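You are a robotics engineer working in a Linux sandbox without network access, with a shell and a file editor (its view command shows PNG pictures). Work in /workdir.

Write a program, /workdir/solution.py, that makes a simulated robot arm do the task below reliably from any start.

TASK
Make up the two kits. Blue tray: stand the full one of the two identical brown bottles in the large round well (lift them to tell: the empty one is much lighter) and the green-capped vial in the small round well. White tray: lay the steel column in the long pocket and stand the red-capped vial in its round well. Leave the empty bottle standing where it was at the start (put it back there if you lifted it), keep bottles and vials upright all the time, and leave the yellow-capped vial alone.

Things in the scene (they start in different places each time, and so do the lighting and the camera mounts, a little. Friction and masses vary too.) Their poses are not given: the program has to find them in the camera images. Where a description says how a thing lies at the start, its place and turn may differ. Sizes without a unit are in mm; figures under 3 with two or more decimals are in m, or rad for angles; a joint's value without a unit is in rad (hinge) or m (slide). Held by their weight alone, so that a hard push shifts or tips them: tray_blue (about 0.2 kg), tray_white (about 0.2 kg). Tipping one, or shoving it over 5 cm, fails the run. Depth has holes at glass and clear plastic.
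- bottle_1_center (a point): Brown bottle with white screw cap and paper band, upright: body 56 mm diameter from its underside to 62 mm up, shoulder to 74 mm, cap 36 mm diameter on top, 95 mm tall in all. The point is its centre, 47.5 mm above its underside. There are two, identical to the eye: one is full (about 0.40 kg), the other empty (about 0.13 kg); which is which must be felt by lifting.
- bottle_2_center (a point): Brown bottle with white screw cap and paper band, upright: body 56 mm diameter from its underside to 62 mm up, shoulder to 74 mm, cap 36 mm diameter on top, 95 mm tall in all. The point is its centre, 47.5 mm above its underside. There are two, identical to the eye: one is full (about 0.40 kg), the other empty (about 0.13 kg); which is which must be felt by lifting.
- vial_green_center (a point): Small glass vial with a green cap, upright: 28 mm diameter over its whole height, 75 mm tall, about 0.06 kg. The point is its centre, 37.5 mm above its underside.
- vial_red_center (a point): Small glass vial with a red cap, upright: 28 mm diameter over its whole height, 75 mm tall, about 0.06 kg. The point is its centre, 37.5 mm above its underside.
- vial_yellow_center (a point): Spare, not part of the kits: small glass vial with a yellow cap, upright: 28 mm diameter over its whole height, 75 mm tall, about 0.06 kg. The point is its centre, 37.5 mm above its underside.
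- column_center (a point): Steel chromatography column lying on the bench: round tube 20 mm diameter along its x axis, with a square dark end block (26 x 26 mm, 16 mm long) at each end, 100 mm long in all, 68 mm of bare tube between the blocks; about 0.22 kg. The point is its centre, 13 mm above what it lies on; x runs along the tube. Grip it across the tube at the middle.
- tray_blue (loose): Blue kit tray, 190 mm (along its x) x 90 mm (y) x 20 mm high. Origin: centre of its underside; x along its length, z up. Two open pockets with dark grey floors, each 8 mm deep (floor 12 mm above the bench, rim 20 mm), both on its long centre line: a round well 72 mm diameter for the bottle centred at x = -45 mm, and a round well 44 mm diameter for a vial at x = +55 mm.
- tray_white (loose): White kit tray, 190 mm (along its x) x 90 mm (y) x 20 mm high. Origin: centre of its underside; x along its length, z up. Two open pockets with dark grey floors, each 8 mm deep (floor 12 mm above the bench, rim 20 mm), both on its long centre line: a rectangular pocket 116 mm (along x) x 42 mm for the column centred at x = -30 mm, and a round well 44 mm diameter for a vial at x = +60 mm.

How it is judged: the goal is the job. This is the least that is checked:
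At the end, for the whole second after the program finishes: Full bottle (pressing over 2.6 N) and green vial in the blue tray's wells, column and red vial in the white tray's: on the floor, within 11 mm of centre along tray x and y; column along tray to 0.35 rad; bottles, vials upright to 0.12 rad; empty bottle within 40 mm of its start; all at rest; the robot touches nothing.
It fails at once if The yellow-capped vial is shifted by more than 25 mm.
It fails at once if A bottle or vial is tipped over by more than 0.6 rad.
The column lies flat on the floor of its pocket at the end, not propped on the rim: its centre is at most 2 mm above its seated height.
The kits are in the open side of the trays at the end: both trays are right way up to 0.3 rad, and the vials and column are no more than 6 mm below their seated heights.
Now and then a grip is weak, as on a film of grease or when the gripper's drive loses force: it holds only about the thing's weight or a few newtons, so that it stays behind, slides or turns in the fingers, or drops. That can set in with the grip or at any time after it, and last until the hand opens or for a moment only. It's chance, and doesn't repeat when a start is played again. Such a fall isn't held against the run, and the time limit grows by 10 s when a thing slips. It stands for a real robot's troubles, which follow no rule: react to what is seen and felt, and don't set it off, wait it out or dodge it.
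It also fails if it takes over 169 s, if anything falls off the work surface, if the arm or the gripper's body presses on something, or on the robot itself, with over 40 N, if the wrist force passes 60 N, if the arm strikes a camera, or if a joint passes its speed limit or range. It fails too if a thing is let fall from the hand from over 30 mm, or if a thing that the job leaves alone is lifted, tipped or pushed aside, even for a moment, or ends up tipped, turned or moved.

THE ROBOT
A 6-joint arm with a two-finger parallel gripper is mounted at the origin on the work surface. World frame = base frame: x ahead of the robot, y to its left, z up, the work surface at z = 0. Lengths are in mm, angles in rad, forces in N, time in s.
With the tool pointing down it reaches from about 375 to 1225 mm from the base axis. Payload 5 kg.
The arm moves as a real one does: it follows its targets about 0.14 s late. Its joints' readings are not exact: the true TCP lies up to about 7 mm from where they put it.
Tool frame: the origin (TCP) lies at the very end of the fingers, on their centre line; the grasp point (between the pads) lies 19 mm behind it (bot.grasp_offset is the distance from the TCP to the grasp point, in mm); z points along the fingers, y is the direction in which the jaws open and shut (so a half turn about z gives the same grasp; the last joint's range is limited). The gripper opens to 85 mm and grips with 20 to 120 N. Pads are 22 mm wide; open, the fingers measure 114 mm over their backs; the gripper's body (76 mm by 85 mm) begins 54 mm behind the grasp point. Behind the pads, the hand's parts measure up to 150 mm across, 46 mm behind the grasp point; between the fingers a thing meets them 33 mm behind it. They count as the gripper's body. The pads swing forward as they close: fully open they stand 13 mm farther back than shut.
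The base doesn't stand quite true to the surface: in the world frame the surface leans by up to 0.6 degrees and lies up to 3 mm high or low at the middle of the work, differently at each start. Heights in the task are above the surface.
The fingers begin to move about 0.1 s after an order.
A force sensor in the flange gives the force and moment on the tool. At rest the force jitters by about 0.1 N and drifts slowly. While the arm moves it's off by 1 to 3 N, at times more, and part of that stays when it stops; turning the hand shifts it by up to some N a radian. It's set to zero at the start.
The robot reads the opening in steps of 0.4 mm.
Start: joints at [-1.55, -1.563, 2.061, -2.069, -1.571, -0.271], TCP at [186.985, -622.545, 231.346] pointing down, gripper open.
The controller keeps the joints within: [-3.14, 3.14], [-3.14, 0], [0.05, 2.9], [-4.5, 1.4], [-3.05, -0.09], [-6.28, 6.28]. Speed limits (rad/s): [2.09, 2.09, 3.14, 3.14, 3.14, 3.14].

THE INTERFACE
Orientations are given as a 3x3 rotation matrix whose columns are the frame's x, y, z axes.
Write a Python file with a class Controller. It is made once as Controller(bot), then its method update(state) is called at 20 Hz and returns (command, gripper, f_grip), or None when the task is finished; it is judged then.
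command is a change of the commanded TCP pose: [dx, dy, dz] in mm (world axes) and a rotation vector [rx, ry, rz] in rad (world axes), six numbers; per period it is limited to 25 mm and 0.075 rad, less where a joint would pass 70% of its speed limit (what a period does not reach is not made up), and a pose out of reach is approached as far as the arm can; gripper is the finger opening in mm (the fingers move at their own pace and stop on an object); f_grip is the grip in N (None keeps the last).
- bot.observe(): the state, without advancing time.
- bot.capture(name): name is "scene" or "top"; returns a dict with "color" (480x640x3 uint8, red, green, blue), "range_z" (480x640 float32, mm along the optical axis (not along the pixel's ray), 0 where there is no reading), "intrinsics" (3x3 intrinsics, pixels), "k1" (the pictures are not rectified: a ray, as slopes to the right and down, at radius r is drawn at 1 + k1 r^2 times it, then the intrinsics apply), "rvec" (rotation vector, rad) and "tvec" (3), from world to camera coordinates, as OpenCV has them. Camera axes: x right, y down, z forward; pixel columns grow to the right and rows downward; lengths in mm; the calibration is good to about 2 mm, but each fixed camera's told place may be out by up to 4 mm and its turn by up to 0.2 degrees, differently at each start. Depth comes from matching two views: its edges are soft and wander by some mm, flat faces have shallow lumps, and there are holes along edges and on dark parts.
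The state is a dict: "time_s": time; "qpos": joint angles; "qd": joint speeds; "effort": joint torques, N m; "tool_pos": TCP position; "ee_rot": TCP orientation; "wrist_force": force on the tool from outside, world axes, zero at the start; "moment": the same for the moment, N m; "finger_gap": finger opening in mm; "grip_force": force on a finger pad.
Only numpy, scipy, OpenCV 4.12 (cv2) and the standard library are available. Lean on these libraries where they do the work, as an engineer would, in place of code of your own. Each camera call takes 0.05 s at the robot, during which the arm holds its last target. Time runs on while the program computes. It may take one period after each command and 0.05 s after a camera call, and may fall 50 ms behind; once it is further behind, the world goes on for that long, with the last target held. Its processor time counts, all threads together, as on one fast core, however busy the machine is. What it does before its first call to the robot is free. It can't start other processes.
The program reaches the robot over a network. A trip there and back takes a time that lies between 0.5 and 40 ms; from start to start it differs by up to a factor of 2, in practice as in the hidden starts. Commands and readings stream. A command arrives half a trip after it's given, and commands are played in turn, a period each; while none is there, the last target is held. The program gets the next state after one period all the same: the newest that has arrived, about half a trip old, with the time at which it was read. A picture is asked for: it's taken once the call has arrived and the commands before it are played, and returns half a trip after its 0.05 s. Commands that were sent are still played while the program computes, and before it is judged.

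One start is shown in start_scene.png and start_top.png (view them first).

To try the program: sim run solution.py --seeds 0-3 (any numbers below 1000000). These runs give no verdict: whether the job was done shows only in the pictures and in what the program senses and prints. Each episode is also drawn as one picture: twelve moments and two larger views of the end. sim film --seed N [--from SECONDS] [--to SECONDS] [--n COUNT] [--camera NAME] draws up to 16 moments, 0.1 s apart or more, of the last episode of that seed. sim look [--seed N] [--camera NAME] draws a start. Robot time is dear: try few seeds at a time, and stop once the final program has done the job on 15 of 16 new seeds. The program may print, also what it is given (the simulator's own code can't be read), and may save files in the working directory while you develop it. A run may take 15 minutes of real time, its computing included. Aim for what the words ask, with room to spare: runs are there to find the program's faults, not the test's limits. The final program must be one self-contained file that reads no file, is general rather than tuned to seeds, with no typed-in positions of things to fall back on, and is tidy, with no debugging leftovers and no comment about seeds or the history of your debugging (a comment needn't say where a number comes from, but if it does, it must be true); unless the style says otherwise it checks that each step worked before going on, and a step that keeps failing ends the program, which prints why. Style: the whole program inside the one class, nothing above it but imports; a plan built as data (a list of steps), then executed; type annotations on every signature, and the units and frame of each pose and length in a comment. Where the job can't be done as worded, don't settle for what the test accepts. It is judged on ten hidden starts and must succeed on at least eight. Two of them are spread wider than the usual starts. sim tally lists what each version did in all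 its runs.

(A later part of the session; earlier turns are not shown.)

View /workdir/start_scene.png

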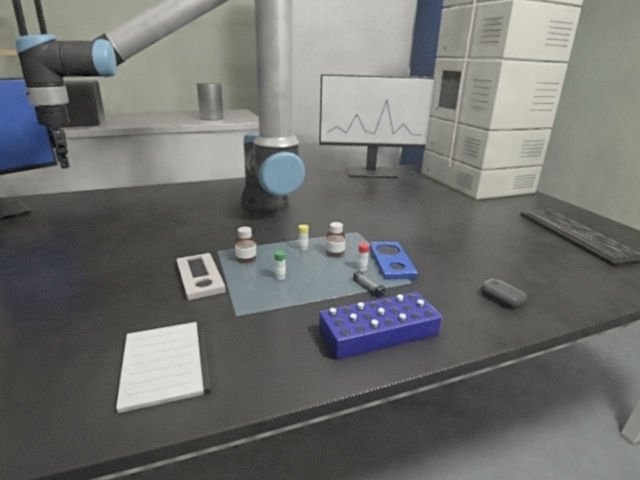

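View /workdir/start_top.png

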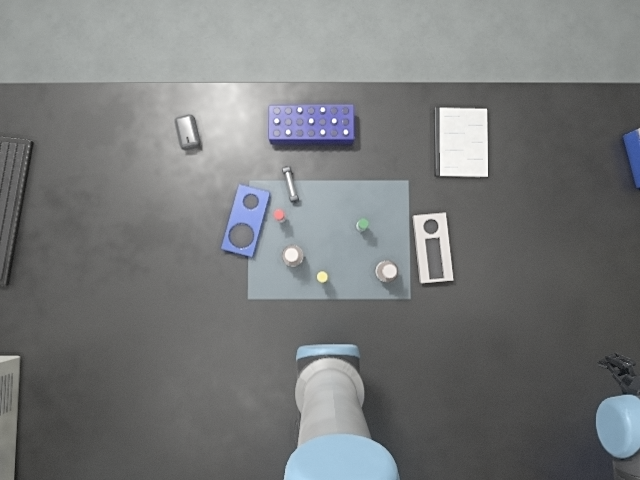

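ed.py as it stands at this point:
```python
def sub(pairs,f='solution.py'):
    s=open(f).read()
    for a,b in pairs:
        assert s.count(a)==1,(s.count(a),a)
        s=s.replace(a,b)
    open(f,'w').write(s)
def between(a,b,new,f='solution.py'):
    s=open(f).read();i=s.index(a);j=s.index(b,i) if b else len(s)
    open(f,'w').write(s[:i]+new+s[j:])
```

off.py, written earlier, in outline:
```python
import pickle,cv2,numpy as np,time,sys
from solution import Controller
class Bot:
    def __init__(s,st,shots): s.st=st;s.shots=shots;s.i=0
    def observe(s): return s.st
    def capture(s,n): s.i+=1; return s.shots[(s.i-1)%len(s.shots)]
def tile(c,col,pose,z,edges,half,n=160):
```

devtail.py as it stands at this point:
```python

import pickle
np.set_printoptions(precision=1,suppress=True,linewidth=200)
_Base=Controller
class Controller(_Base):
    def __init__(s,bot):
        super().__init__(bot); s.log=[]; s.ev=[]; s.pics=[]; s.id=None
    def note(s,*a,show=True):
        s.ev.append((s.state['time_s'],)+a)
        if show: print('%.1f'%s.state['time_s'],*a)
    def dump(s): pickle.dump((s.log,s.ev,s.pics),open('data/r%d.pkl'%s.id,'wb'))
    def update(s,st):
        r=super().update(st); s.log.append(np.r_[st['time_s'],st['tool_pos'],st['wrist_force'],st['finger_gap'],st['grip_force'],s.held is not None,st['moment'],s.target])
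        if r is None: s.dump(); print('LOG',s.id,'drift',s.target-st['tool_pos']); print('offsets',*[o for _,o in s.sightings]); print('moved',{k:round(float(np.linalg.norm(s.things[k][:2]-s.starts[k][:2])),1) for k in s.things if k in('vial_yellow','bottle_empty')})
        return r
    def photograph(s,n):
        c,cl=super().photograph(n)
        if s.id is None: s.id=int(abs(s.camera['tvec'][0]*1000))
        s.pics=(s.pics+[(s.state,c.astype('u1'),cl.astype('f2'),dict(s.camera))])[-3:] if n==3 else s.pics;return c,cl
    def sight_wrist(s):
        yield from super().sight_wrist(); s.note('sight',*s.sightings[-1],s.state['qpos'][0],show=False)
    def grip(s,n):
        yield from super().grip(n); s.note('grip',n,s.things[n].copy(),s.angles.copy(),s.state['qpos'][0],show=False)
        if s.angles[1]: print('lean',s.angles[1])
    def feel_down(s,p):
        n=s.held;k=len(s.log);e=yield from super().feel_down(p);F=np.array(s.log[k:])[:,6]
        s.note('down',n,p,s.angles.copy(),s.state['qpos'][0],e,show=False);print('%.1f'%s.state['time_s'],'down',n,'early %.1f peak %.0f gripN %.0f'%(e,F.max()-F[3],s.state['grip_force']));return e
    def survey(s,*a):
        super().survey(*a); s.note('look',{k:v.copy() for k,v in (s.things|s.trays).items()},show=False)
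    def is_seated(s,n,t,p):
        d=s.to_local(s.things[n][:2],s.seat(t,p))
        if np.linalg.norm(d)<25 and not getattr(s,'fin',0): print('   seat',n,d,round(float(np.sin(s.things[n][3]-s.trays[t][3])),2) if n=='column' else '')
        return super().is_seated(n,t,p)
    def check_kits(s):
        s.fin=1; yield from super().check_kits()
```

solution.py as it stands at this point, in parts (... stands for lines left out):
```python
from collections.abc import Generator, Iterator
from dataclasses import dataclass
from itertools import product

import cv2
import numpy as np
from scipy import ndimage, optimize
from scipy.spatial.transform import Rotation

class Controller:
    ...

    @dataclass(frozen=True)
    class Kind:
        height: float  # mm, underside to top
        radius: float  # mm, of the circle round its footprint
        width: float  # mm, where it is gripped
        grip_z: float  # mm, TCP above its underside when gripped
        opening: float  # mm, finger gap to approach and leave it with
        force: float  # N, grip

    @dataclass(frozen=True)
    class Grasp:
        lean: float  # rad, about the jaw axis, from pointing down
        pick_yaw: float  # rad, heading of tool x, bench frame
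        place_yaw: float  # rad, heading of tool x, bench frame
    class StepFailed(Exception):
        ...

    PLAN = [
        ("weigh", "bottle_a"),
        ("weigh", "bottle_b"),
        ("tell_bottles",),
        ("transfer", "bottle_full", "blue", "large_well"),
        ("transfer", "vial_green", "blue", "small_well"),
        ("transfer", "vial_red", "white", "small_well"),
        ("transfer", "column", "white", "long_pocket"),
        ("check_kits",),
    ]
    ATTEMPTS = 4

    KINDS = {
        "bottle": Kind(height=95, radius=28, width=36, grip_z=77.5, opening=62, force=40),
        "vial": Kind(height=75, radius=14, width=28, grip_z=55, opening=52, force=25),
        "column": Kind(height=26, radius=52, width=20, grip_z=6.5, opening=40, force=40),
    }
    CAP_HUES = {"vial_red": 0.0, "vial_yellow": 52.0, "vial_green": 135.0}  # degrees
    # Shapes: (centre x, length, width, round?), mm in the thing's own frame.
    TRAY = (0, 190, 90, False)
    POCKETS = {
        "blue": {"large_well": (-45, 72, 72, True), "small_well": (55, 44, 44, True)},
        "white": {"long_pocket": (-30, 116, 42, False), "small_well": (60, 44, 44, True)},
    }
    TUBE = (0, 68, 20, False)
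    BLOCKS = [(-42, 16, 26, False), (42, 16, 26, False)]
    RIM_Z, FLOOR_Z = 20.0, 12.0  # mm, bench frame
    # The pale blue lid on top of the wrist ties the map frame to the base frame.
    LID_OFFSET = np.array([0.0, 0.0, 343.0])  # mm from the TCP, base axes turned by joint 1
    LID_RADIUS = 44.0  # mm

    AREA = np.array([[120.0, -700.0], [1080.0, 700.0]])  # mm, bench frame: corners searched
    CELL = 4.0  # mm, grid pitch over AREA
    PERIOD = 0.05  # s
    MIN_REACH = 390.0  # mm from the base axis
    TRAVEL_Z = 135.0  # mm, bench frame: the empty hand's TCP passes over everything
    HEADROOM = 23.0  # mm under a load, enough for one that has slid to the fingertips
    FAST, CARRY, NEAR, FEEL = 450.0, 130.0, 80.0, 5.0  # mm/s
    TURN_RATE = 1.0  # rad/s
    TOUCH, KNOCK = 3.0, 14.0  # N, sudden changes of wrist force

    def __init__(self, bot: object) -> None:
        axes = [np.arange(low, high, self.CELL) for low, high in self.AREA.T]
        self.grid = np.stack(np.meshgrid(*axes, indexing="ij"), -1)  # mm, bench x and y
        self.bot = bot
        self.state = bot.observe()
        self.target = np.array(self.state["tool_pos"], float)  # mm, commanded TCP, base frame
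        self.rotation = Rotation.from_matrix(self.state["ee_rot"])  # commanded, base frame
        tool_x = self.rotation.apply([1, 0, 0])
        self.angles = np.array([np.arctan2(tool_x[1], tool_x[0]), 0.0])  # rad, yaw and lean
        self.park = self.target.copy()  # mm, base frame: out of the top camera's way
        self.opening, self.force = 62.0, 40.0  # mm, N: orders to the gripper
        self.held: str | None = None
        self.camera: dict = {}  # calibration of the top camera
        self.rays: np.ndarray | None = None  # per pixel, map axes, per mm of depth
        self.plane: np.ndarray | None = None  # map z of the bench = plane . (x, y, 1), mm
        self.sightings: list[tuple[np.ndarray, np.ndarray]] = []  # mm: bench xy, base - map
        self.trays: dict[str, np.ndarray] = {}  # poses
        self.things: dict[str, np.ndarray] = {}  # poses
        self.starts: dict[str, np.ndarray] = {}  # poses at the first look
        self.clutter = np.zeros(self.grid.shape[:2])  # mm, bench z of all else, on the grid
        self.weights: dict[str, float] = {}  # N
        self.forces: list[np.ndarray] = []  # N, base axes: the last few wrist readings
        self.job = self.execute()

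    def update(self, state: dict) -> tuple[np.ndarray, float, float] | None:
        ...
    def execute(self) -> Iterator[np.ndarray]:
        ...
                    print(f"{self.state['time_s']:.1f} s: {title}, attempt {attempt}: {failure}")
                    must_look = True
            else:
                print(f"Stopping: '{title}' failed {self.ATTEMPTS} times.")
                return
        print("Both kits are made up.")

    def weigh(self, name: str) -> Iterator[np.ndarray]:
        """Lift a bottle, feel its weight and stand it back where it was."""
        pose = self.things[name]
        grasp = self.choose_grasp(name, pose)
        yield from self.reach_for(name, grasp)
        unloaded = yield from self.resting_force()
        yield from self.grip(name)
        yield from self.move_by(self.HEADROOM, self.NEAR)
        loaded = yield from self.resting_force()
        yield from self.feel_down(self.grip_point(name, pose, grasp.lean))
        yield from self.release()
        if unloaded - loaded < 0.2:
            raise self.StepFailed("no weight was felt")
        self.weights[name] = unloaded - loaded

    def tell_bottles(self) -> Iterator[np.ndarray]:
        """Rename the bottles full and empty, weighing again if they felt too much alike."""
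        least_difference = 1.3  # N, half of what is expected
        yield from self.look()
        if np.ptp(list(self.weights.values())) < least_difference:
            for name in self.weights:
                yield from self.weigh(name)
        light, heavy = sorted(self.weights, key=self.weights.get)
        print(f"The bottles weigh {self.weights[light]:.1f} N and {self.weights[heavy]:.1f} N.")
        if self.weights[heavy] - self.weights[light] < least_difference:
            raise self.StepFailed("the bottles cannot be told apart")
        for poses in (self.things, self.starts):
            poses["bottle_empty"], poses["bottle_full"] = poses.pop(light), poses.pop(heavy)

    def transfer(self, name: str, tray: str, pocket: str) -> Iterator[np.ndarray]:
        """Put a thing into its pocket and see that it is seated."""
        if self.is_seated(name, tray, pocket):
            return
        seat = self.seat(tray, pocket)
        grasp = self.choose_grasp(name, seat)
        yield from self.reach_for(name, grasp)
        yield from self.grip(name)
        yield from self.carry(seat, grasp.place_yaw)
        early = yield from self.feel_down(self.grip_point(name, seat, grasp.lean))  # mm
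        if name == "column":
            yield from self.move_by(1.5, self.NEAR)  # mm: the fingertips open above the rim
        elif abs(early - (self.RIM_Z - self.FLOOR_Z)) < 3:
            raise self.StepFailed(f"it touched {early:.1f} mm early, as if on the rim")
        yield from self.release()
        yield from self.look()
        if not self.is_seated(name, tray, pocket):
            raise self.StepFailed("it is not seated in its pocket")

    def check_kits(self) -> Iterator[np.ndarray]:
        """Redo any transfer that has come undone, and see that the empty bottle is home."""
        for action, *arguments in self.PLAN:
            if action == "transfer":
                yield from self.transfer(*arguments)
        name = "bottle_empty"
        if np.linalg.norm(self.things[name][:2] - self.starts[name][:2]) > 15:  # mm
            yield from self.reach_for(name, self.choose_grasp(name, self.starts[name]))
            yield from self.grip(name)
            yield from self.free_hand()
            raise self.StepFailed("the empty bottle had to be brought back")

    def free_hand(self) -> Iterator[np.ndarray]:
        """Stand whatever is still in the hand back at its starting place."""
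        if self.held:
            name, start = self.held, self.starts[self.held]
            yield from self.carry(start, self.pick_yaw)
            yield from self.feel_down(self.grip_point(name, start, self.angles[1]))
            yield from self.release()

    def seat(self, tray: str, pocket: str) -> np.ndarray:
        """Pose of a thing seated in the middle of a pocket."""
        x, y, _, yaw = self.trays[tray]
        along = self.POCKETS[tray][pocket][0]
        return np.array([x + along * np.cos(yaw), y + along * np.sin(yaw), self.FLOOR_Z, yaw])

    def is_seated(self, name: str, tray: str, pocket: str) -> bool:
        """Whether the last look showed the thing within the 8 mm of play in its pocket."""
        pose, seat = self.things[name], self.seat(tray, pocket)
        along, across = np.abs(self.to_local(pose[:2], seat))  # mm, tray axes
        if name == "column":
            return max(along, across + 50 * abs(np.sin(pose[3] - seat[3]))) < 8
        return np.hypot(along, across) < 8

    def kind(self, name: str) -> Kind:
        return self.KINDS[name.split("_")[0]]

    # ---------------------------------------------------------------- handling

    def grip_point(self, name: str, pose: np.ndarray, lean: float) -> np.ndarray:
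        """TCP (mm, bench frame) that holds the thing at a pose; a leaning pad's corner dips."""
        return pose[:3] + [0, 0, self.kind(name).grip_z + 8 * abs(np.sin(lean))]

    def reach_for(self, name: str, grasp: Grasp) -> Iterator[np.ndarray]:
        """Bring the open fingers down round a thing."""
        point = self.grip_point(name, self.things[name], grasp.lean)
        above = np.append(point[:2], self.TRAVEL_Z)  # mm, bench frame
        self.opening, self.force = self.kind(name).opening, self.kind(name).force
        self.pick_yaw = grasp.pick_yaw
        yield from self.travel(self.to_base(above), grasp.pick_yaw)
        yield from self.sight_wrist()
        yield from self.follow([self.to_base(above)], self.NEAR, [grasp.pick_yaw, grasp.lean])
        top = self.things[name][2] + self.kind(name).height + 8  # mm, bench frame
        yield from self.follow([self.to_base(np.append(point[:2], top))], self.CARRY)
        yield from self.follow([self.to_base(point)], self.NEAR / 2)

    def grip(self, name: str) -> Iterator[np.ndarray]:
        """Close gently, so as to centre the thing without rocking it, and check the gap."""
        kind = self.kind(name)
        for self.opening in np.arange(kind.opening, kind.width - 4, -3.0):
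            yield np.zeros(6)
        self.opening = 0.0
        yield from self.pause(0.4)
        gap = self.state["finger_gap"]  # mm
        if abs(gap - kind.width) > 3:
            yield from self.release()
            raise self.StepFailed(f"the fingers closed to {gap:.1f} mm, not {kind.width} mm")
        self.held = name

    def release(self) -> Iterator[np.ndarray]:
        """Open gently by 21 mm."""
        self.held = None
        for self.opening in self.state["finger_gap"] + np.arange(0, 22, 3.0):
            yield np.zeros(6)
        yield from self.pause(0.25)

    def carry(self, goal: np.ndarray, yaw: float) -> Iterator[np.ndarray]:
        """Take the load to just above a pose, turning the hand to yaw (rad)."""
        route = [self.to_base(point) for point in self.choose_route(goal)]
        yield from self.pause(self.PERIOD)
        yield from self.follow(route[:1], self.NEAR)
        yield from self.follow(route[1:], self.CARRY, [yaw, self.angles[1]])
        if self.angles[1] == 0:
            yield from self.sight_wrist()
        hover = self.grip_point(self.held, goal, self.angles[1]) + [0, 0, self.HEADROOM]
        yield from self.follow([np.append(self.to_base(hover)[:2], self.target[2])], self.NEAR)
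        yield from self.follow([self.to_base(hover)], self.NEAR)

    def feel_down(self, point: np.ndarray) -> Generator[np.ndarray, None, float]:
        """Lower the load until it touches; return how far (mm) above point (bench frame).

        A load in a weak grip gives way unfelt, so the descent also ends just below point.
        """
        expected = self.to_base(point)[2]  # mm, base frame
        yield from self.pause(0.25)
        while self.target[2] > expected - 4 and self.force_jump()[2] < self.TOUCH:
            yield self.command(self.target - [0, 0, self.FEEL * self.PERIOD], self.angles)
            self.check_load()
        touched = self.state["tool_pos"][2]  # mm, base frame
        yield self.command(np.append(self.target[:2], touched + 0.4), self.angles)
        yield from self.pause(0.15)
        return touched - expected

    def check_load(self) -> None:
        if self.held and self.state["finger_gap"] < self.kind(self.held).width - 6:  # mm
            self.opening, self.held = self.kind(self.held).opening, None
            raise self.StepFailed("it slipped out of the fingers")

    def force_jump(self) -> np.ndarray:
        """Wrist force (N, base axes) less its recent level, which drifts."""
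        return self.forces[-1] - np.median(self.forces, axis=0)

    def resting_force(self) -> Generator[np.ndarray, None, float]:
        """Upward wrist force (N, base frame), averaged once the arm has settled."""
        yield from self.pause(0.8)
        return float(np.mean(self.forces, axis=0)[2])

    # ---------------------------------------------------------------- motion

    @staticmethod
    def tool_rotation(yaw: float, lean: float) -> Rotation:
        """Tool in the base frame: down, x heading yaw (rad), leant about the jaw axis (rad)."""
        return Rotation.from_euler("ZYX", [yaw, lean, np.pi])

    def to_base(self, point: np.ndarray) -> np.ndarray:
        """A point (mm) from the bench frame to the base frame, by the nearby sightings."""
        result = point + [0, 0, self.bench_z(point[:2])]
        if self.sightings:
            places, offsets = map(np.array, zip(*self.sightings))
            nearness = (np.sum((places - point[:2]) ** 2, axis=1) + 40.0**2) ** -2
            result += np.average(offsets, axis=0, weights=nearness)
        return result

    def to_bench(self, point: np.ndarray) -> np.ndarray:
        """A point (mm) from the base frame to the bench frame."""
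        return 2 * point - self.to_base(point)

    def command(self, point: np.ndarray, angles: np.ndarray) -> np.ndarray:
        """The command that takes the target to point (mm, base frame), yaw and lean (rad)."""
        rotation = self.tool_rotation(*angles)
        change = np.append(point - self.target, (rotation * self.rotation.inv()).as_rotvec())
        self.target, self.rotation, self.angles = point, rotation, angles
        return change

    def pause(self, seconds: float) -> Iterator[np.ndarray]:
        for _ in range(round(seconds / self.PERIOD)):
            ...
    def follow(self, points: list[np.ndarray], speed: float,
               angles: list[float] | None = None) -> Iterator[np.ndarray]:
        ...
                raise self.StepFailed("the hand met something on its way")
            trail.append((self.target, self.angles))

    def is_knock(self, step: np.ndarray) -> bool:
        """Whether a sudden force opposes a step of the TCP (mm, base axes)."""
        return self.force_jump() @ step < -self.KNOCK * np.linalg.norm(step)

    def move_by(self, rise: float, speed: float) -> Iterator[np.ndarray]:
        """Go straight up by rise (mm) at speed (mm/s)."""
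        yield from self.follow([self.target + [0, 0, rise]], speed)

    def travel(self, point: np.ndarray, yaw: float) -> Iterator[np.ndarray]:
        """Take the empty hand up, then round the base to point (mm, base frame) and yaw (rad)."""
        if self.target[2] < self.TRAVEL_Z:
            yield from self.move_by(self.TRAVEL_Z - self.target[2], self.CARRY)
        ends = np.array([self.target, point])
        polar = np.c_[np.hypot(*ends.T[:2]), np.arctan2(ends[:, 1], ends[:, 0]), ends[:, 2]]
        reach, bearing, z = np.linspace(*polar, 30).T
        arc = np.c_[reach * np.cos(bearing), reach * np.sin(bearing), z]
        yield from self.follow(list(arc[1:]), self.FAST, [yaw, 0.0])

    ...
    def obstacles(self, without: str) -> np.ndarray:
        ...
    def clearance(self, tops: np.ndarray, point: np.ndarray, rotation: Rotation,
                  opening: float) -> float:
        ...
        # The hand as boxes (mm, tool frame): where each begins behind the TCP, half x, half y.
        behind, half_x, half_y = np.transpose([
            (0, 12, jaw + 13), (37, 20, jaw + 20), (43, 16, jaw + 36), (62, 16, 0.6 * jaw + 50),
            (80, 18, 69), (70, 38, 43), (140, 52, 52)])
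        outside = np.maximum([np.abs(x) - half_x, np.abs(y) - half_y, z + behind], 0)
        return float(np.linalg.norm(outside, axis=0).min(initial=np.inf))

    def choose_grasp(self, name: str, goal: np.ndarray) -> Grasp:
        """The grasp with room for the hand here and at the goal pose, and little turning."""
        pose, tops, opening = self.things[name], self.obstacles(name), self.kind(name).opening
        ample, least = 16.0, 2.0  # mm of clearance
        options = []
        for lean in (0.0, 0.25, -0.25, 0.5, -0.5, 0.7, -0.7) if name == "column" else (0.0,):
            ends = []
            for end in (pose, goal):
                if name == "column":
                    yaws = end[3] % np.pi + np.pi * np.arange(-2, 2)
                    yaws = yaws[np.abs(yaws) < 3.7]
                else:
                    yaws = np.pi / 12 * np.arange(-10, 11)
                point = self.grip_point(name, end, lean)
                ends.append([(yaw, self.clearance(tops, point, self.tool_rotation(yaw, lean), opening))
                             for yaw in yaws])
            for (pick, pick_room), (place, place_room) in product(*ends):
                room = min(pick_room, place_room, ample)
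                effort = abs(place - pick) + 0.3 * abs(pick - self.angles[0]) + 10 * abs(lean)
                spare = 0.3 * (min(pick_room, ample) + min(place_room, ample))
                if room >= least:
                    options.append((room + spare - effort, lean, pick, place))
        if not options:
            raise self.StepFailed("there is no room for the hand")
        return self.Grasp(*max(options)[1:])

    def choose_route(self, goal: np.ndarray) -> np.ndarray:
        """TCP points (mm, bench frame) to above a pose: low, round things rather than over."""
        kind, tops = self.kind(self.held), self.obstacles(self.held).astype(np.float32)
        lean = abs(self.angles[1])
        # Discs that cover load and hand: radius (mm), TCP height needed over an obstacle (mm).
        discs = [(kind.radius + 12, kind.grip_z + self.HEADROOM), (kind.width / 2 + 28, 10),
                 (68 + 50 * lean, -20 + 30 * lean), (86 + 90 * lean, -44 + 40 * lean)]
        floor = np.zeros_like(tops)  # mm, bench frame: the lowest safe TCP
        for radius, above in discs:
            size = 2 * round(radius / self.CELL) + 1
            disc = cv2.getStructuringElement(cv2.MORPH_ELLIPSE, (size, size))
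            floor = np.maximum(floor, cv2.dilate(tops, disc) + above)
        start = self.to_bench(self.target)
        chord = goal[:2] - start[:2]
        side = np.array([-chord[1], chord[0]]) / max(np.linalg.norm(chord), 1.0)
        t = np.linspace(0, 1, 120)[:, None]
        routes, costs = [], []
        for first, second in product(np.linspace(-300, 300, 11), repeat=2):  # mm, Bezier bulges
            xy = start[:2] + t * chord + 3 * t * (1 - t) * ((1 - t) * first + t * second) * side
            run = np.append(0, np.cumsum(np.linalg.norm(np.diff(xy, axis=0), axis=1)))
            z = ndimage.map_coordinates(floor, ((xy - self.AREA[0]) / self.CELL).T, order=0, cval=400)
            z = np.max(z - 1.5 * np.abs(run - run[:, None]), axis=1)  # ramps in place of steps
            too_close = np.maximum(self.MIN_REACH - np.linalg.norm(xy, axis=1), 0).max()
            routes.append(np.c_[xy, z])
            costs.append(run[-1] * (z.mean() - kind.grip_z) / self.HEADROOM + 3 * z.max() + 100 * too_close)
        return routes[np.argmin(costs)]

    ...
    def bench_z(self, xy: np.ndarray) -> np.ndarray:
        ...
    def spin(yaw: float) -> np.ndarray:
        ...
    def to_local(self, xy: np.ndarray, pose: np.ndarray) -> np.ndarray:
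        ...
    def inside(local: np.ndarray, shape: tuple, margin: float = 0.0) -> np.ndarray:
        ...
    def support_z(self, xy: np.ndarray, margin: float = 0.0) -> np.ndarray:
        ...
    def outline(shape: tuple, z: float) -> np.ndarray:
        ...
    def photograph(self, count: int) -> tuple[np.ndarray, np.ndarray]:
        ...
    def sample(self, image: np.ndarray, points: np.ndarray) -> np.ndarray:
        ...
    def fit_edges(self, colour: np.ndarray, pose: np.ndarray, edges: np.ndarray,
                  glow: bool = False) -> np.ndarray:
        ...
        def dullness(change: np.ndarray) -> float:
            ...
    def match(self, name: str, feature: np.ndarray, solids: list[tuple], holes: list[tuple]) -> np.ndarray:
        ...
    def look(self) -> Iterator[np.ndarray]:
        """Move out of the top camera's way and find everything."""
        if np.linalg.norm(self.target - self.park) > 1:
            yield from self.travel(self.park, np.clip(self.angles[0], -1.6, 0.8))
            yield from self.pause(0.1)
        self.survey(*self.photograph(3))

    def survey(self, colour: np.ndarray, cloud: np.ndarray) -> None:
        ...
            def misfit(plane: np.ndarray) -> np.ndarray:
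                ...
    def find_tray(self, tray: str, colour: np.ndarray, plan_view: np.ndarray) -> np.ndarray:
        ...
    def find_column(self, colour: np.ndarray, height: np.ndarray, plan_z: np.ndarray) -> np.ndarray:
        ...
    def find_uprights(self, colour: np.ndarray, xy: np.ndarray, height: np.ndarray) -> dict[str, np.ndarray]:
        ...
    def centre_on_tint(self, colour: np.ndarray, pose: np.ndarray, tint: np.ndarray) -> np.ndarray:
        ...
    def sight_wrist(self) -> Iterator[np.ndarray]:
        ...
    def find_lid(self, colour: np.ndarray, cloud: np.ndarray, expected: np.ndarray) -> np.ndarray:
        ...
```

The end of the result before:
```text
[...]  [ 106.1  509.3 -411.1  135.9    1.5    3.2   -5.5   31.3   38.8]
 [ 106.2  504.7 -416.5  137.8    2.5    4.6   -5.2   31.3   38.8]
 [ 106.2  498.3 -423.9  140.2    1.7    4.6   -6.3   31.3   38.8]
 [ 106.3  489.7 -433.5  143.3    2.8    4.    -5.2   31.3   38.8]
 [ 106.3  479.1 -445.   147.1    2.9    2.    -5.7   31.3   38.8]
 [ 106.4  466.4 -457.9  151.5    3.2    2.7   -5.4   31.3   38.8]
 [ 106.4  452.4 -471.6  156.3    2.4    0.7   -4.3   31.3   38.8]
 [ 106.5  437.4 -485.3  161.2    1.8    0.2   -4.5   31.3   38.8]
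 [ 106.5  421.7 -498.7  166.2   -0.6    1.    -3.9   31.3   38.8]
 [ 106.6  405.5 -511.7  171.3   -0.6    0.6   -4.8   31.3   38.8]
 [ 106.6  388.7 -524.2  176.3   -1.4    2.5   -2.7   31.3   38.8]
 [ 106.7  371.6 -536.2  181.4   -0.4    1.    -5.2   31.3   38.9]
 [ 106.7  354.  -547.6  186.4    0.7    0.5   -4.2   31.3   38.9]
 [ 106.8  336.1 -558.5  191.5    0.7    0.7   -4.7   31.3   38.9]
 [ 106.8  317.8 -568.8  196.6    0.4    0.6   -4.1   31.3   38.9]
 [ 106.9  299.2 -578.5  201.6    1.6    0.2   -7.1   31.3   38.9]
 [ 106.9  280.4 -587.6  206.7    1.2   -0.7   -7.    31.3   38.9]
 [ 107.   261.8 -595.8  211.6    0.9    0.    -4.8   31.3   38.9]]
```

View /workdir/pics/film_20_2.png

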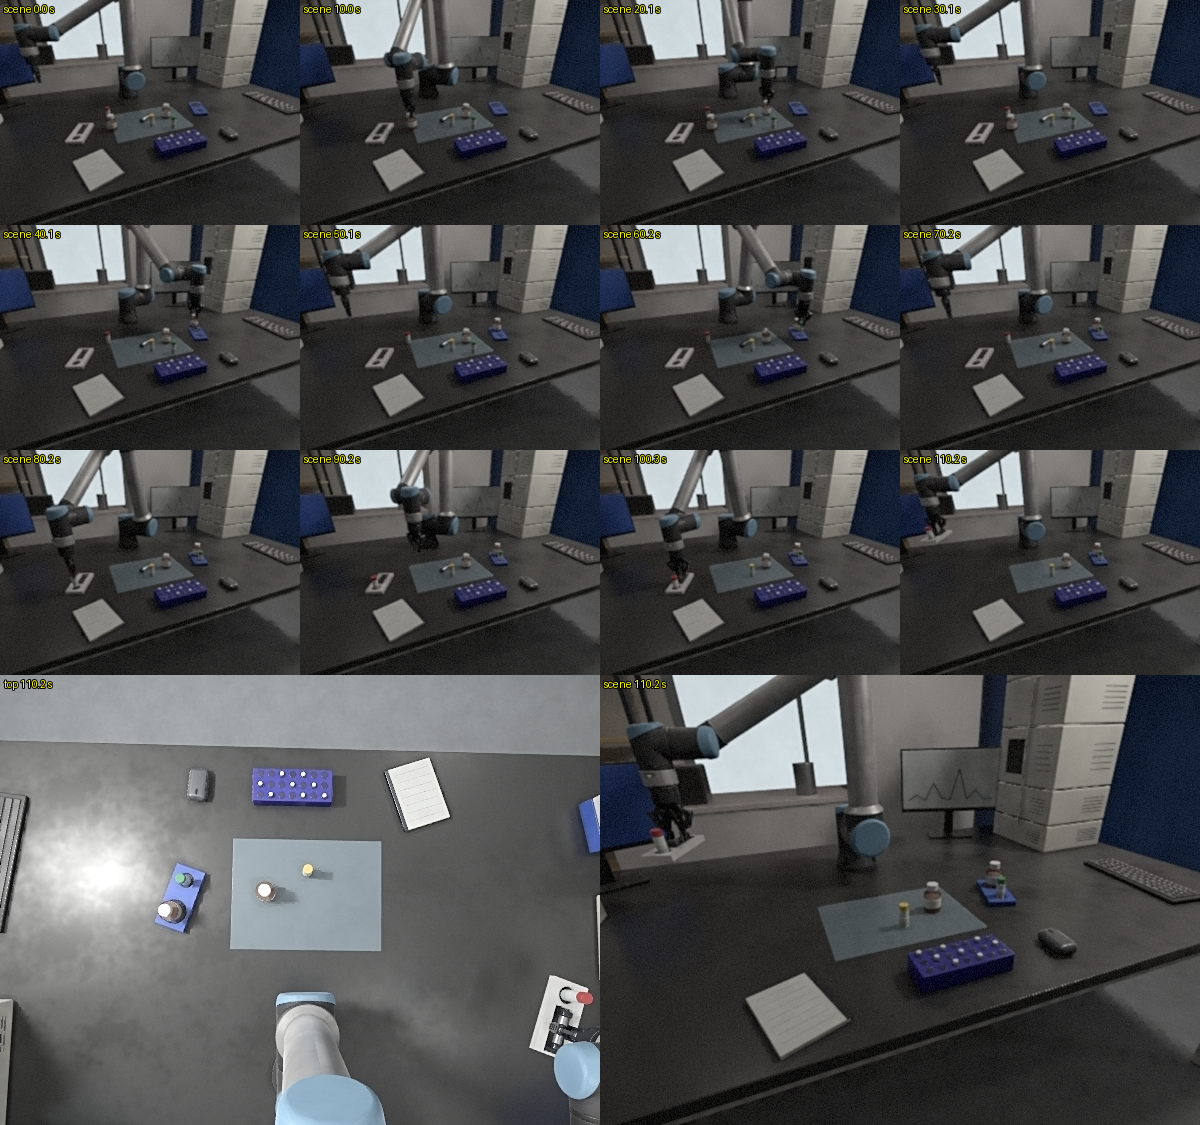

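```bash
cd /workdir; python3 - <<'E'
from ed import *
between("    def weigh(","    def tell_bottles(",'''    def weigh(self, name: str) -> Iterator[np.ndarray]:
        """Lift a bottle, feel its weight and stand it back where it was.

        Moving upsets the force sensor, so the weight that counts is the change on letting go
        just clear of the bench, with the arm still. The weight felt aloft has to agree with it.
        """
        pose = self.things[name]
        yield from self.reach_for(name, self.choose_grasp(name, pose))
        yield from self.grip(name)
        yield from self.rise(self.HEADROOM, self.NEAR)
        aloft = yield from self.resting_force()
        yield from self.feel_down(self.grip_point(name, pose, 0.0))
        yield from self.rise(0.7, self.NEAR)
        loaded = yield from self.resting_force()
        yield from self.release(name)
        unloaded = yield from self.resting_force()
        if unloaded - loaded < 0.5 or abs(aloft - loaded) > 2.2:  # N
            raise self.StepFailed("its whole weight was not felt")
        self.weights[name] = unloaded - loaded

''')
between("    def transfer(","    def seat(",'''    def transfer(self, name: str, tray: str, pocket: str) -> Iterator[np.ndarray]:
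        """Put a thing into its pocket, unless it is there, and see that it is seated."""
        if self.is_seated(name, tray, pocket):
            return
        self.felt_floor.discard(name)
        seat = self.seat(tray, pocket)
        grasp = self.choose_grasp(name, seat)
        if grasp.lean:  # a leaning wrist cannot be sighted on arrival
            yield from self.travel(self.to_base(np.append(seat[:2], self.TRAVEL_Z)), grasp.pick_yaw)
            yield from self.sight_wrist()
        yield from self.reach_for(name, grasp)
        yield from self.grip(name)
        yield from self.carry(seat, grasp.place_yaw, may_abort=self.state["time_s"] < self.LAST_REGRIP)
        early = yield from self.feel_down(self.grip_point(name, seat, grasp.lean))  # mm
        if name != "column" and abs(early - (self.RIM_Z - self.FLOOR_Z)) < 2.5:
            raise self.StepFailed(f"it touched {early:.1f} mm early, as if on the rim")
        if abs(early) < 2.5:
            self.felt_floor.add(name)
        yield from self.release(name)
        yield from self.look()
        if not self.is_seated(name, tray, pocket):
            raise self.StepFailed("it is not seated in its pocket")

    def transfer_unless_beside(self, neighbour: str, name: str, tray: str, pocket: str) -> Iterator[np.ndarray]:
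        """Transfer a thing now, unless a neighbour that is yet to go would cramp the hand."""
        if np.linalg.norm(self.things[name][:2] - self.things[neighbour][:2]) > 110 and \\
                np.linalg.norm(self.seat(tray, pocket)[:2] - self.things[neighbour][:2]) > 110:  # mm
            yield from self.transfer(name, tray, pocket)

    def check_kits(self) -> Iterator[np.ndarray]:
        """Redo any transfer that has come undone, and see that the empty bottle is home."""
        for action, *arguments in self.PLAN:
            if action == "transfer":
                yield from self.transfer(*arguments)
        name = "bottle_empty"
        if np.linalg.norm(self.things[name][:2] - self.starts[name][:2]) > 15:  # mm
            grasp = self.choose_grasp(name, self.starts[name])
            yield from self.reach_for(name, grasp)
            yield from self.grip(name)
            yield from self.put_down(self.starts[name], grasp.place_yaw)
            raise self.StepFailed("the empty bottle had to be brought back")

''')
between("    def is_seated(","    def kind(",'''    def is_seated(self, name: str, tray: str, pocket: str) -> bool:
        """Whether the last look showed the thing in its pocket, which has 8 mm of play.

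        One that was not felt to reach the floor has to be well clear of the rim.
        """
        pose, seat = self.things[name], self.seat(tray, pocket)
        along, across = np.abs(self.to_local(pose[:2], seat))  # mm, tray axes
        limit = 9.0 if name in self.felt_floor else 6.0  # mm
        if name == "column":
            return max(along, across + 50 * abs(np.sin(pose[3] - seat[3]))) < limit
        return np.hypot(along, across) < limit

''')
between("    def reach_for(","    def check_load(",'''    def reach_for(self, name: str, grasp: Grasp) -> Iterator[np.ndarray]:
        """Bring the open fingers down round a thing."""
        kind, pose = self.kind(name), self.things[name]
        point = self.grip_point(name, pose, grasp.lean)
        above = np.append(point[:2], self.TRAVEL_Z)  # mm, bench frame
        self.opening, self.force, self.pick_yaw = self.state["finger_gap"], kind.force, grasp.pick_yaw
        yield from self.travel(self.to_base(above), grasp.pick_yaw)
        self.opening = kind.opening
        yield from self.sight_wrist()
        yield from self.follow([self.to_base(above)], self.NEAR, [grasp.pick_yaw, grasp.lean])
        yield from self.follow([self.to_base(pose[:3] + [0, 0, kind.height + 8])], self.CARRY)
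        if name == "column":  # the fingertips end near the bench or a tray, so they feel their way
            tips = np.array(list(product((-11, 11), (-26, 26))))  # mm, tool frame: their outer corners
            beneath = self.support_z(point[:2] + tips @ self.spin(grasp.pick_yaw).T, 2).max()
            point[2] = max(point[2], beneath + 2)
            yield from self.follow([self.to_base(point + [0, 0, 4])], self.NEAR / 2)
            yield from self.feel_down(point, beyond=0.4)
        else:
            yield from self.follow([self.to_base(point)], self.NEAR / 2)

    def grip(self, name: str) -> Iterator[np.ndarray]:
        """Close gently, so as to centre the thing without rocking it, and check the gap."""
        kind = self.kind(name)
        for gap in np.arange(kind.opening, kind.width - 4, -3.0):  # mm
            self.opening = gap
            yield np.zeros(6)
        self.opening = 0.0
        yield from self.pause(0.4)
        gap = self.state["finger_gap"]
        if abs(gap - kind.width) > 4:
            yield from self.release(name)
            raise self.StepFailed(f"the fingers closed to {gap:.1f} mm, not {kind.width} mm")
        self.held = name

    def release(self, name: str) -> Iterator[np.ndarray]:
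        """Open gently, and ease off should the fingers' backs jam between a pocket's walls."""
        self.held = None
        for gap in self.state["finger_gap"] + np.linspace(1, self.kind(name).let_go, 6):  # mm
            self.opening = gap
            yield np.zeros(6)
        yield from self.pause(0.3)
        if self.state["finger_gap"] < self.opening - 1 and self.state["grip_force"] > self.TOUCH:
            self.opening = self.state["finger_gap"] - 2
            yield from self.pause(0.3)

    def carry(self, goal: np.ndarray, yaw: float, may_abort: bool) -> Iterator[np.ndarray]:
        """Take the load to just above a pose, turning the hand to yaw (rad).

        With may_abort, a grip that loses its force ends the trip once the load is over free bench.
        """
        kind, tops, lean = self.kind(self.held), self.obstacles(self.held), self.angles[1]
        route = [self.to_base(point) for point in self.choose_route(tops, goal, yaw)]
        yield from self.pause(self.PERIOD)
        for command in chain(self.follow(route[:1], self.NEAR), self.follow(route[1:], self.CARRY, [yaw, lean])):
            yield command
            if may_abort and self.state["grip_force"] < 0.6 * kind.force and self.is_free_below(tops):
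                raise self.StepFailed("the grip has lost its force")
        if not lean:
            yield from self.sight_wrist()
        hover = self.to_base(self.grip_point(self.held, goal, lean) + [0, 0, self.HEADROOM])
        yield from self.follow([np.append(hover[:2], self.target[2])], self.NEAR)
        yield from self.follow([hover], self.NEAR)

    def put_down(self, pose: np.ndarray, yaw: float) -> Iterator[np.ndarray]:
        """Stand the load on the bench at a pose, with the hand at yaw (rad)."""
        yield from self.carry(pose, yaw, may_abort=False)
        yield from self.feel_down(self.grip_point(self.held, pose, self.angles[1]))
        yield from self.release(self.held)

    def free_hand(self) -> Iterator[np.ndarray]:
        """Stand any load on the bench below if that is free, else where it came from."""
        name = self.held
        if name and self.is_free_below(self.obstacles(name)):
            below = np.append(self.to_bench(self.target)[:2], [0, 0])  # pose
            yield from self.feel_down(self.grip_point(name, below, self.angles[1]))
            yield from self.release(name)
        elif name:
            home = self.starts[name] if self.things[name][2] else self.things[name]  # pose
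            yield from self.put_down(home, self.pick_yaw)

    def feel_down(self, point: np.ndarray, beyond: float = 4.0) -> Generator[np.ndarray, None, float]:
        """Go down until something touches; return how far (mm) above point (mm, bench frame).

        A load in a weak grip gives way unfelt, so the descent ends at most beyond (mm) lower.
        """
        expected = self.to_base(point)[2]  # mm, base frame
        if self.target[2] > expected + self.HEADROOM + 2:
            yield from self.rise(expected + self.HEADROOM - self.target[2], self.NEAR)
        yield from self.pause(0.25)
        while self.target[2] > expected - beyond and self.force_jump()[2] < self.TOUCH:
            yield self.command(self.target - [0, 0, self.FEEL * self.PERIOD], self.angles)
            self.check_load()
        touched = self.state["tool_pos"][2]  # mm, base frame
        yield self.command(np.append(self.target[:2], touched + 0.4), self.angles)
        yield from self.pause(0.15)
        return touched - expected

''')
sub([
("import product","import chain, product"),
("""        opening: float  # mm, finger gap to approach and leave it with
""","""        opening: float  # mm, finger gap to approach it with
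        let_go: float  # mm by which the fingers part to leave it
"""),
("opening=62, force=40","opening=62, let_go=20, force=40"),("opening=52, force","opening=52, let_go=20, force"),("grip_z=6.5, opening=40, force","grip_z=6, opening=40, let_go=7, force"),
("""        ("transfer", "vial_red",""","""        ("transfer_unless_beside", "vial_red", "column", "white", "long_pocket"),
        ("transfer", "vial_red","""),
("    ATTEMPTS = 4\n","    ATTEMPTS = 5\n    LAST_REGRIP = 115.0  # s: later there is no time to swap a weak grip that still holds\n"),
("80.0, 5.0  #","80.0, 6.0  #"),
("    MIN_REACH = 390.0  # mm from the base axis\n","    WRIST = 285.0  # mm from the TCP back to the wrist's centre\n    MIN_REACH = 410.0  # mm from the base axis to that centre, lest the arm fold onto itself\n"),
("        self.held: str | None = None\n","        self.held: str | None = None\n        self.pick_yaw = 0.0  # rad, bench frame: the hand's yaw when it took its load\n        self.felt_floor: set[str] = set()  # things felt to reach their pocket's floor\n"),
("""    def move_by(self, rise: float, speed: float) -> Iterator[np.ndarray]:
        \"\"\"Go straight up by rise (mm) at speed (mm/s).\"\"\"
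        yield from self.follow([self.target + [0, 0, rise]], speed)""","""    def rise(self, distance: float, speed: float) -> Iterator[np.ndarray]:
        \"\"\"Go straight up by distance (mm, base z) at speed (mm/s).\"\"\"
        yield from self.follow([self.target + [0, 0, distance]], speed)"""),
("""        if self.target[2] < self.TRAVEL_Z:
            yield from self.move_by(self.TRAVEL_Z - self.target[2], self.CARRY)""","""        shortfall = self.TRAVEL_Z - self.to_bench(self.target)[2]  # mm
        if shortfall > 2:
            yield from self.rise(shortfall, self.CARRY)
        if self.angles[1]:
            yield from self.follow([self.target], self.NEAR, [self.angles[0], 0.0])"""),
("ample, least = 16.0, 2.0","ample, least = 10.0 if name == \"column\" else 18.0, 0.5"),
("(0.0, 0.25, -0.25, 0.5, -0.5, 0.7, -0.7) if name == \"column\" else (0.0,)","0.17 * np.arange(-3, 4) if name == \"column\" else [0.0]"),
("""                             for yaw in yaws])""","""                             for yaw in yaws if not lean or self.wrist_reach(point[:2], yaw, lean) > self.MIN_REACH])"""),
("+ 10 * abs(lean)","+ 15 * abs(lean)"),
("    def choose_grasp(",'''    def wrist_reach(self, xy: np.ndarray, yaw: np.ndarray | float, lean: float) -> np.ndarray:
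        """The wrist's distance (mm) from the base axis, for TCP xy (mm, bench frame), yaw and lean (rad)."""
        heading = np.stack([np.cos(yaw), np.sin(yaw)], -1)
        return np.linalg.norm(xy + self.WRIST * np.sin(lean) * heading, axis=-1)

    def is_free_below(self, tops: np.ndarray) -> bool:
        """Whether the load could be set down under the hand, with room to grip it again."""
        distance = np.linalg.norm(self.grid[tops > 0] - self.to_bench(self.target)[:2], axis=1)  # mm
        return distance.min() > self.kind(self.held).radius + 30

    def choose_grasp('''),
("def choose_route(self, goal: np.ndarray)","def choose_route(self, tops: np.ndarray, goal: np.ndarray, yaw: float)"),
("""        kind, tops = self.kind(self.held), self.obstacles(self.held).astype(np.float32)
        lean = abs(self.angles[1])
""","""        kind, lean = self.kind(self.held), abs(self.angles[1])
"""),("cv2.dilate(tops, disc)","cv2.dilate(np.float32(tops), disc)"),
("""            too_close = np.maximum(self.MIN_REACH - np.linalg.norm(xy, axis=1), 0).max()
""","""            yaws = np.interp(run, run[[0, -1]], [self.angles[0], yaw])
            too_close = max(self.MIN_REACH - self.wrist_reach(xy, yaws, self.angles[1]).min(), 0)  # mm
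"""),
("""        self.survey(*self.photograph(3))
""","""        self.survey(*self.photograph(3))
"""),
("""            yield from self.pause(0.1)
        self.survey""","""        yield from self.pause(0.1)
        self.survey"""),
("self.opening, self.force, self.pick_yaw = self.state[\"finger_gap\"], kind.force, grasp.pick_yaw","self.force, self.pick_yaw = kind.force, grasp.pick_yaw"),
])
sub([("def feel_down(s,p):","def feel_down(s,p,beyond=4.0):"),("super().feel_down(p)","super().feel_down(p,beyond)"),("F.max()-F[3]","F.max()-F[3]")],'devtail.py')
E
cat > reg.py <<'E'
from off import *
import glob
A=[];b=[];tag=[]
for f in glob.glob('data/r*.pkl'):
    ev=pickle.load(open(f,'rb'))[1];g={};pend=[]
    for e in ev:
        if e[1]=='grip': g[e[2]]=e
        if e[1]=='down' and e[2]: pend.append((g[e[2]],e))
        if e[1]=='look':
            for gr,d in pend:
                n=d[2];r=e[2][n][:2]-d[3][:2]
                if np.linalg.norm(r)>10: continue
                def M(p,q): return np.c_[Controller.spin(q),(p[:2]-[428,30])/800]
                u=Controller.spin(d[4][0]);u0=Controller.spin(gr[4][0])
                A+=[u[:,1]@M(d[3],d[5]),u[:,0]@M(d[3],d[5])-u0[:,0]@M(gr[3],gr[5])];b+=[u[:,1]@r,u[:,0]@r];tag+=[n]*2
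            pend=[]
A=np.array(A);b=np.array(b);x=np.linalg.lstsq(A,b,rcond=None)[0];print(len(b),x,np.sqrt(np.diag(np.linalg.inv(A.T@A)))*(b-A@x).std(),b.std(),(b-A@x).std(),abs(b-A@x).max())
for t in sorted(set(tag)): m=np.array(tag)==t;print(t,np.linalg.lstsq(A[m],b[m],rcond=None)[0],b[m].std().round(1))
E
python3 reg.py; python3 off.py | head -24 | grep -v near; cat solution.py devtail.py > dev.py; time sim run dev.py --seeds 2,4,8,11; python3 reg.py
```

```text
34 [-1.1  1.7  5.3] [0.3 0.2 0.6] 1.898473300960408 0.7580737380960951 2.0850712919384984
bottle_a [-8.7  5.4 23.1] 0.8
bottle_b [-1.7  2.6  9.5] 0.4
bottle_full [-0.6  1.8  5.7] 2.9
column [ 3.   3.7 -0.5] 2.6
vial_green [-3.3  2.5  8.5] 1.9
vial_red [-0.2  0.1  3.9] 1.5
0 0.78 0.00 [0.  0.  0.  0.1 0.1 1.5 0.  0. ] [ 0.  -2.4 -3. ] 422.6699642594564
1 0.74 0.00 [0.  0.  0.  0.1 0.2 0.1 0.1 0.2] [ 0.2 -2.1 -3.2] 473.26545138273724
2 0.69 0.00 [0.  0.  0.  0.1 0.  0.7 0.1 0.2] [ 0.  -1.  -0.4] 454.2680489821072
3 0.77 0.00 [0.  0.  0.  0.1 0.2 0.7 0.  0.1] [ 0.  -2.3 -3.4] 414.7665043429372
4 0.76 0.00 [0.  0.  0.  0.2 0.  0.2 0.1 0. ] [-0.5 -0.8 -3.4] 414.66392462974596
5 0.76 0.00 [0.  0.  0.  0.2 0.2 1.  0.1 0.1] [ 0.  -1.5 -0.4] 496.6878656030533
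6 0.78 0.00 [0.  0.  0.  0.1 0.  0.3 0.  0.1] [ 0.  -2.5 -3.3] 421.73997589098417
7 0.74 0.00 [0.  0.  0.  0.2 0.  0.2 0.1 0. ] [ 0.  -1.1  0.3] 434.9923442692613
8 0.74 0.00 [0.  0.  0.  0.1 0.  0.6 0.1 0. ] [ 0.  -2.6 -3.2] 424.5455822876485
9 0.75 0.00 [0.  0.  0.  0.  0.1 0.9 0.1 0. ] [ 0.  -2.3 -2.8] 486.0083710627512
10 0.77 0.00 [0.  0.  0.  0.  0.1 0.3 0.  0.1] [ 0.  -1.3  0.3] 435.3053026680694
11 0.72 0.00 [0.  0.  0.  0.1 0.2 0.5 0.1 0. ] [-0.5  0.2 -0.3] 421.2915869770008
seed 2: ran (118.32 s, 3.07 s of it while the program computed)
  peaks (forces smoothed over 0.04 s; joint_speed as a share of its limit): {'wrist_N': 10.49, 'joint_speed': 0.35}
  printed:
    11.1 down bottle_a early 0.3 peak 11 gripN 40
    24.0 down bottle_b early 0.2 peak 14 gripN 40
    The bottles weigh 0.8 N and 3.8 N.
    45.5 down bottle_full early 0.2 peak 8 gripN 40
       seat bottle_full [-1.6  3.9] 
    56.3 s: transfer vial_green blue small_well, attempt 1: the grip has lost its force
    57.5 down vial_green early -3.3 peak 1 gripN 5
    76.3 down vial_green early -0.9 peak 13 gripN 25
       seat vial_green [-1.9  1.5] 
    87.1 down None early 0.3 peak 1 gripN 0
    96.9 down column early 1.3 peak 13 gripN 39
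       seat column [ 0.8 -0.7] -0.01
    113.7 down vial_red early 0.1 peak 8 gripN 25
       seat vial_red [-0.   0.5] 
       seat column [ 1.8 -1.2] -0.01
    Both kits are made up.
    LOG 13962 drift [-5.9 -0.3  1.2]
    offsets [-3.7 -4.7  6.3] [-2.2 -3.2  6.8] [-3.7 -4.6  6.2] [-1.1 -2.2  7. ] [-1.7 -4.1  6.5] [-1.4 -4.1  5.9] [-1.5 -3.   7.3] [-2.4 -3.6  6.4] [-5.  -4.5  6.8] [-4.  -4.6  6.2] [-5.1 -4.2  7. ]
    moved {'vial_yellow': 0.1, 'bottle_empty': 1.1}
seed 4: ran (118.89 s, 2.94 s of it while the program computed)
  peaks (forces smoothed over 0.04 s; joint_speed as a share of its limit): {'wrist_N': 10.03, 'joint_speed': 0.41}
  printed:
    11.3 down bottle_a early 0.3 peak 8 gripN 40
    18.4 s: weigh bottle_b, attempt 1: it slipped out of the fingers
    31.7 down bottle_b early 0.3 peak 12 gripN 40
    The bottles weigh 1.3 N and 4.1 N.
    51.2 down bottle_full early 0.5 peak 9 gripN 40
       seat bottle_full [-1.9  2. ] 
    70.0 down vial_green early -3.4 peak 2 gripN 9
       seat vial_green [-0.6  1.6] 
    82.7 down None early 0.3 peak 1 gripN 0
    lean -0.51
    93.5 down column early 1.3 peak 12 gripN 39
       seat column [2.3 0.5] -0.05
    114.3 down vial_red early 0.5 peak 12 gripN 25
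       seat vial_red [ 1.2 -1.7] 
       seat column [1.2 0.7] -0.06
    Both kits are made up.
    LOG 34128 drift [-5.1 -2.6  1. ]
    offsets [ 7.  -4.2  2.9] [ 5.7 -2.8  2.1] [ 6.  -2.8  2.2] [ 6.  -2.6  2.5] [4.7 2.9 3. ] [ 7.3 -0.4  3.2] [5.5 2.6 3.2] [ 4.4 -5.4  2.2] [ 7.5 -3.1  3.2] [6.3 0.5 3.3] [ 5.3 -5.7  2.3]
    moved {'vial_yellow': 0.1, 'bottle_empty': 1.4}
seed 8: ran (105.25 s, 2.67 s of it while the program computed)
  peaks (forces smoothed over 0.04 s; joint_speed as a share of its limit): {'wrist_N': 11.29, 'joint_speed': 0.49}
  printed:
    11.8 down bottle_a early 0.3 peak 12 gripN 40
    24.6 down bottle_b early 0.2 peak 14 gripN 40
    The bottles weigh 1.2 N and 3.5 N.
    43.3 down bottle_full early 1.2 peak 12 gripN 40
       seat bottle_full [-0.2  0.8] 
    62.6 down vial_green early 0.7 peak 10 gripN 25
       seat vial_green [-1.3  0.5] 
    73.7 down None early 0.3 peak 1 gripN 0
    83.6 down column early 1.2 peak 16 gripN 39
       seat column [-3.   0.4] 0.01
    100.6 down vial_red early -0.4 peak 13 gripN 25
       seat vial_red [-0.6  0.6] 
       seat column [-3.   0.4] 0.02
    Both kits are made up.
    LOG 2682 drift [-5.3 -2.5  1.1]
    offsets [2.3 2.  4.7] [ 1.2 -2.2  4.2] [2.5 2.  4.7] [2.  3.1 4.1] [3.1 1.6 5.1] [2.1 3.  4.7] [ 1.8 -0.1  4.3] [ 0.3 -2.3  4.5] [ 2.2 -1.1  5.7] [ 1.1 -1.6  5.3]
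    moved {'vial_yellow': 0.0, 'bottle_empty': 0.7}
seed 11: ran (119.18 s, 3.13 s of it while the program computed)
  peaks (forces smoothed over 0.04 s; joint_speed as a share of its limit): {'wrist_N': 8.8, 'joint_speed': 0.36}
  printed:
    6.0 s: weigh bottle_a, attempt 1: it slipped out of the fingers
    19.1 down bottle_a early 0.3 peak 8 gripN 40
    31.4 down bottle_b early 0.3 peak 13 gripN 40
    The bottles weigh 1.1 N and 3.7 N.
    52.8 down bottle_full early 0.5 peak 9 gripN 40
       seat bottle_full [-3.2  1.9] 
    71.5 down vial_green early 0.1 peak 10 gripN 25
       seat vial_green [-2.1  1. ] 
    84.6 down None early 0.3 peak 0 gripN 0
    lean -0.51
    94.3 down column early 1.4 peak 12 gripN 39
       seat column [-0.8  1. ] -0.0
    114.4 down vial_red early 0.3 peak 8 gripN 25
       seat vial_red [ 1.6 -2. ] 
       seat column [-0.7  1. ] -0.01
    Both kits are made up.
    LOG 46862 drift [-5.7 -0.4  1. ]
    offsets [ 6.2 -3.1  4. ] [ 6.2 -3.2  3.8] [ 5.1 -3.1  3.1] [ 5.2 -2.9  3. ] [7.5 1.6 4.2] [ 7.2 -0.7  3.4] [7.9 1.4 4.4] [ 4.6 -3.4  3.9] [ 6.3 -2.4  3.7] [ 7.1 -1.2  4.1] [ 4.6 -4.1  4.7]
    moved {'vial_yellow': 0.1, 'bottle_empty': 2.8}
seed 2 drawn, picture: /workdir/pics/film_24_2.png
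seed 4 drawn, picture: /workdir/pics/film_24_4.png
seed 8 drawn, picture: /workdir/pics/film_24_8.png
seed 11 drawn, picture: /workdir/pics/film_24_11.png
4 run
62 [-0.7  1.6  4.6] [0.3 0.2 0.6] 1.598513259712749 0.8238070470041413 2.9945486520567073
bottle_a [0.  0.7 5.8] 0.7
bottle_b [-1.6  2.5  9.6] 0.5
bottle_full [-0.7  1.7  5.1] 2.2
column [0.6 2.  2.3] 2.1
vial_green [-2.3  2.4  7.3] 1.6
vial_red [-0.7  0.6  3.9] 1.3

real	2m11.309s
user	0m0.034s
sys	0m0.004s
```

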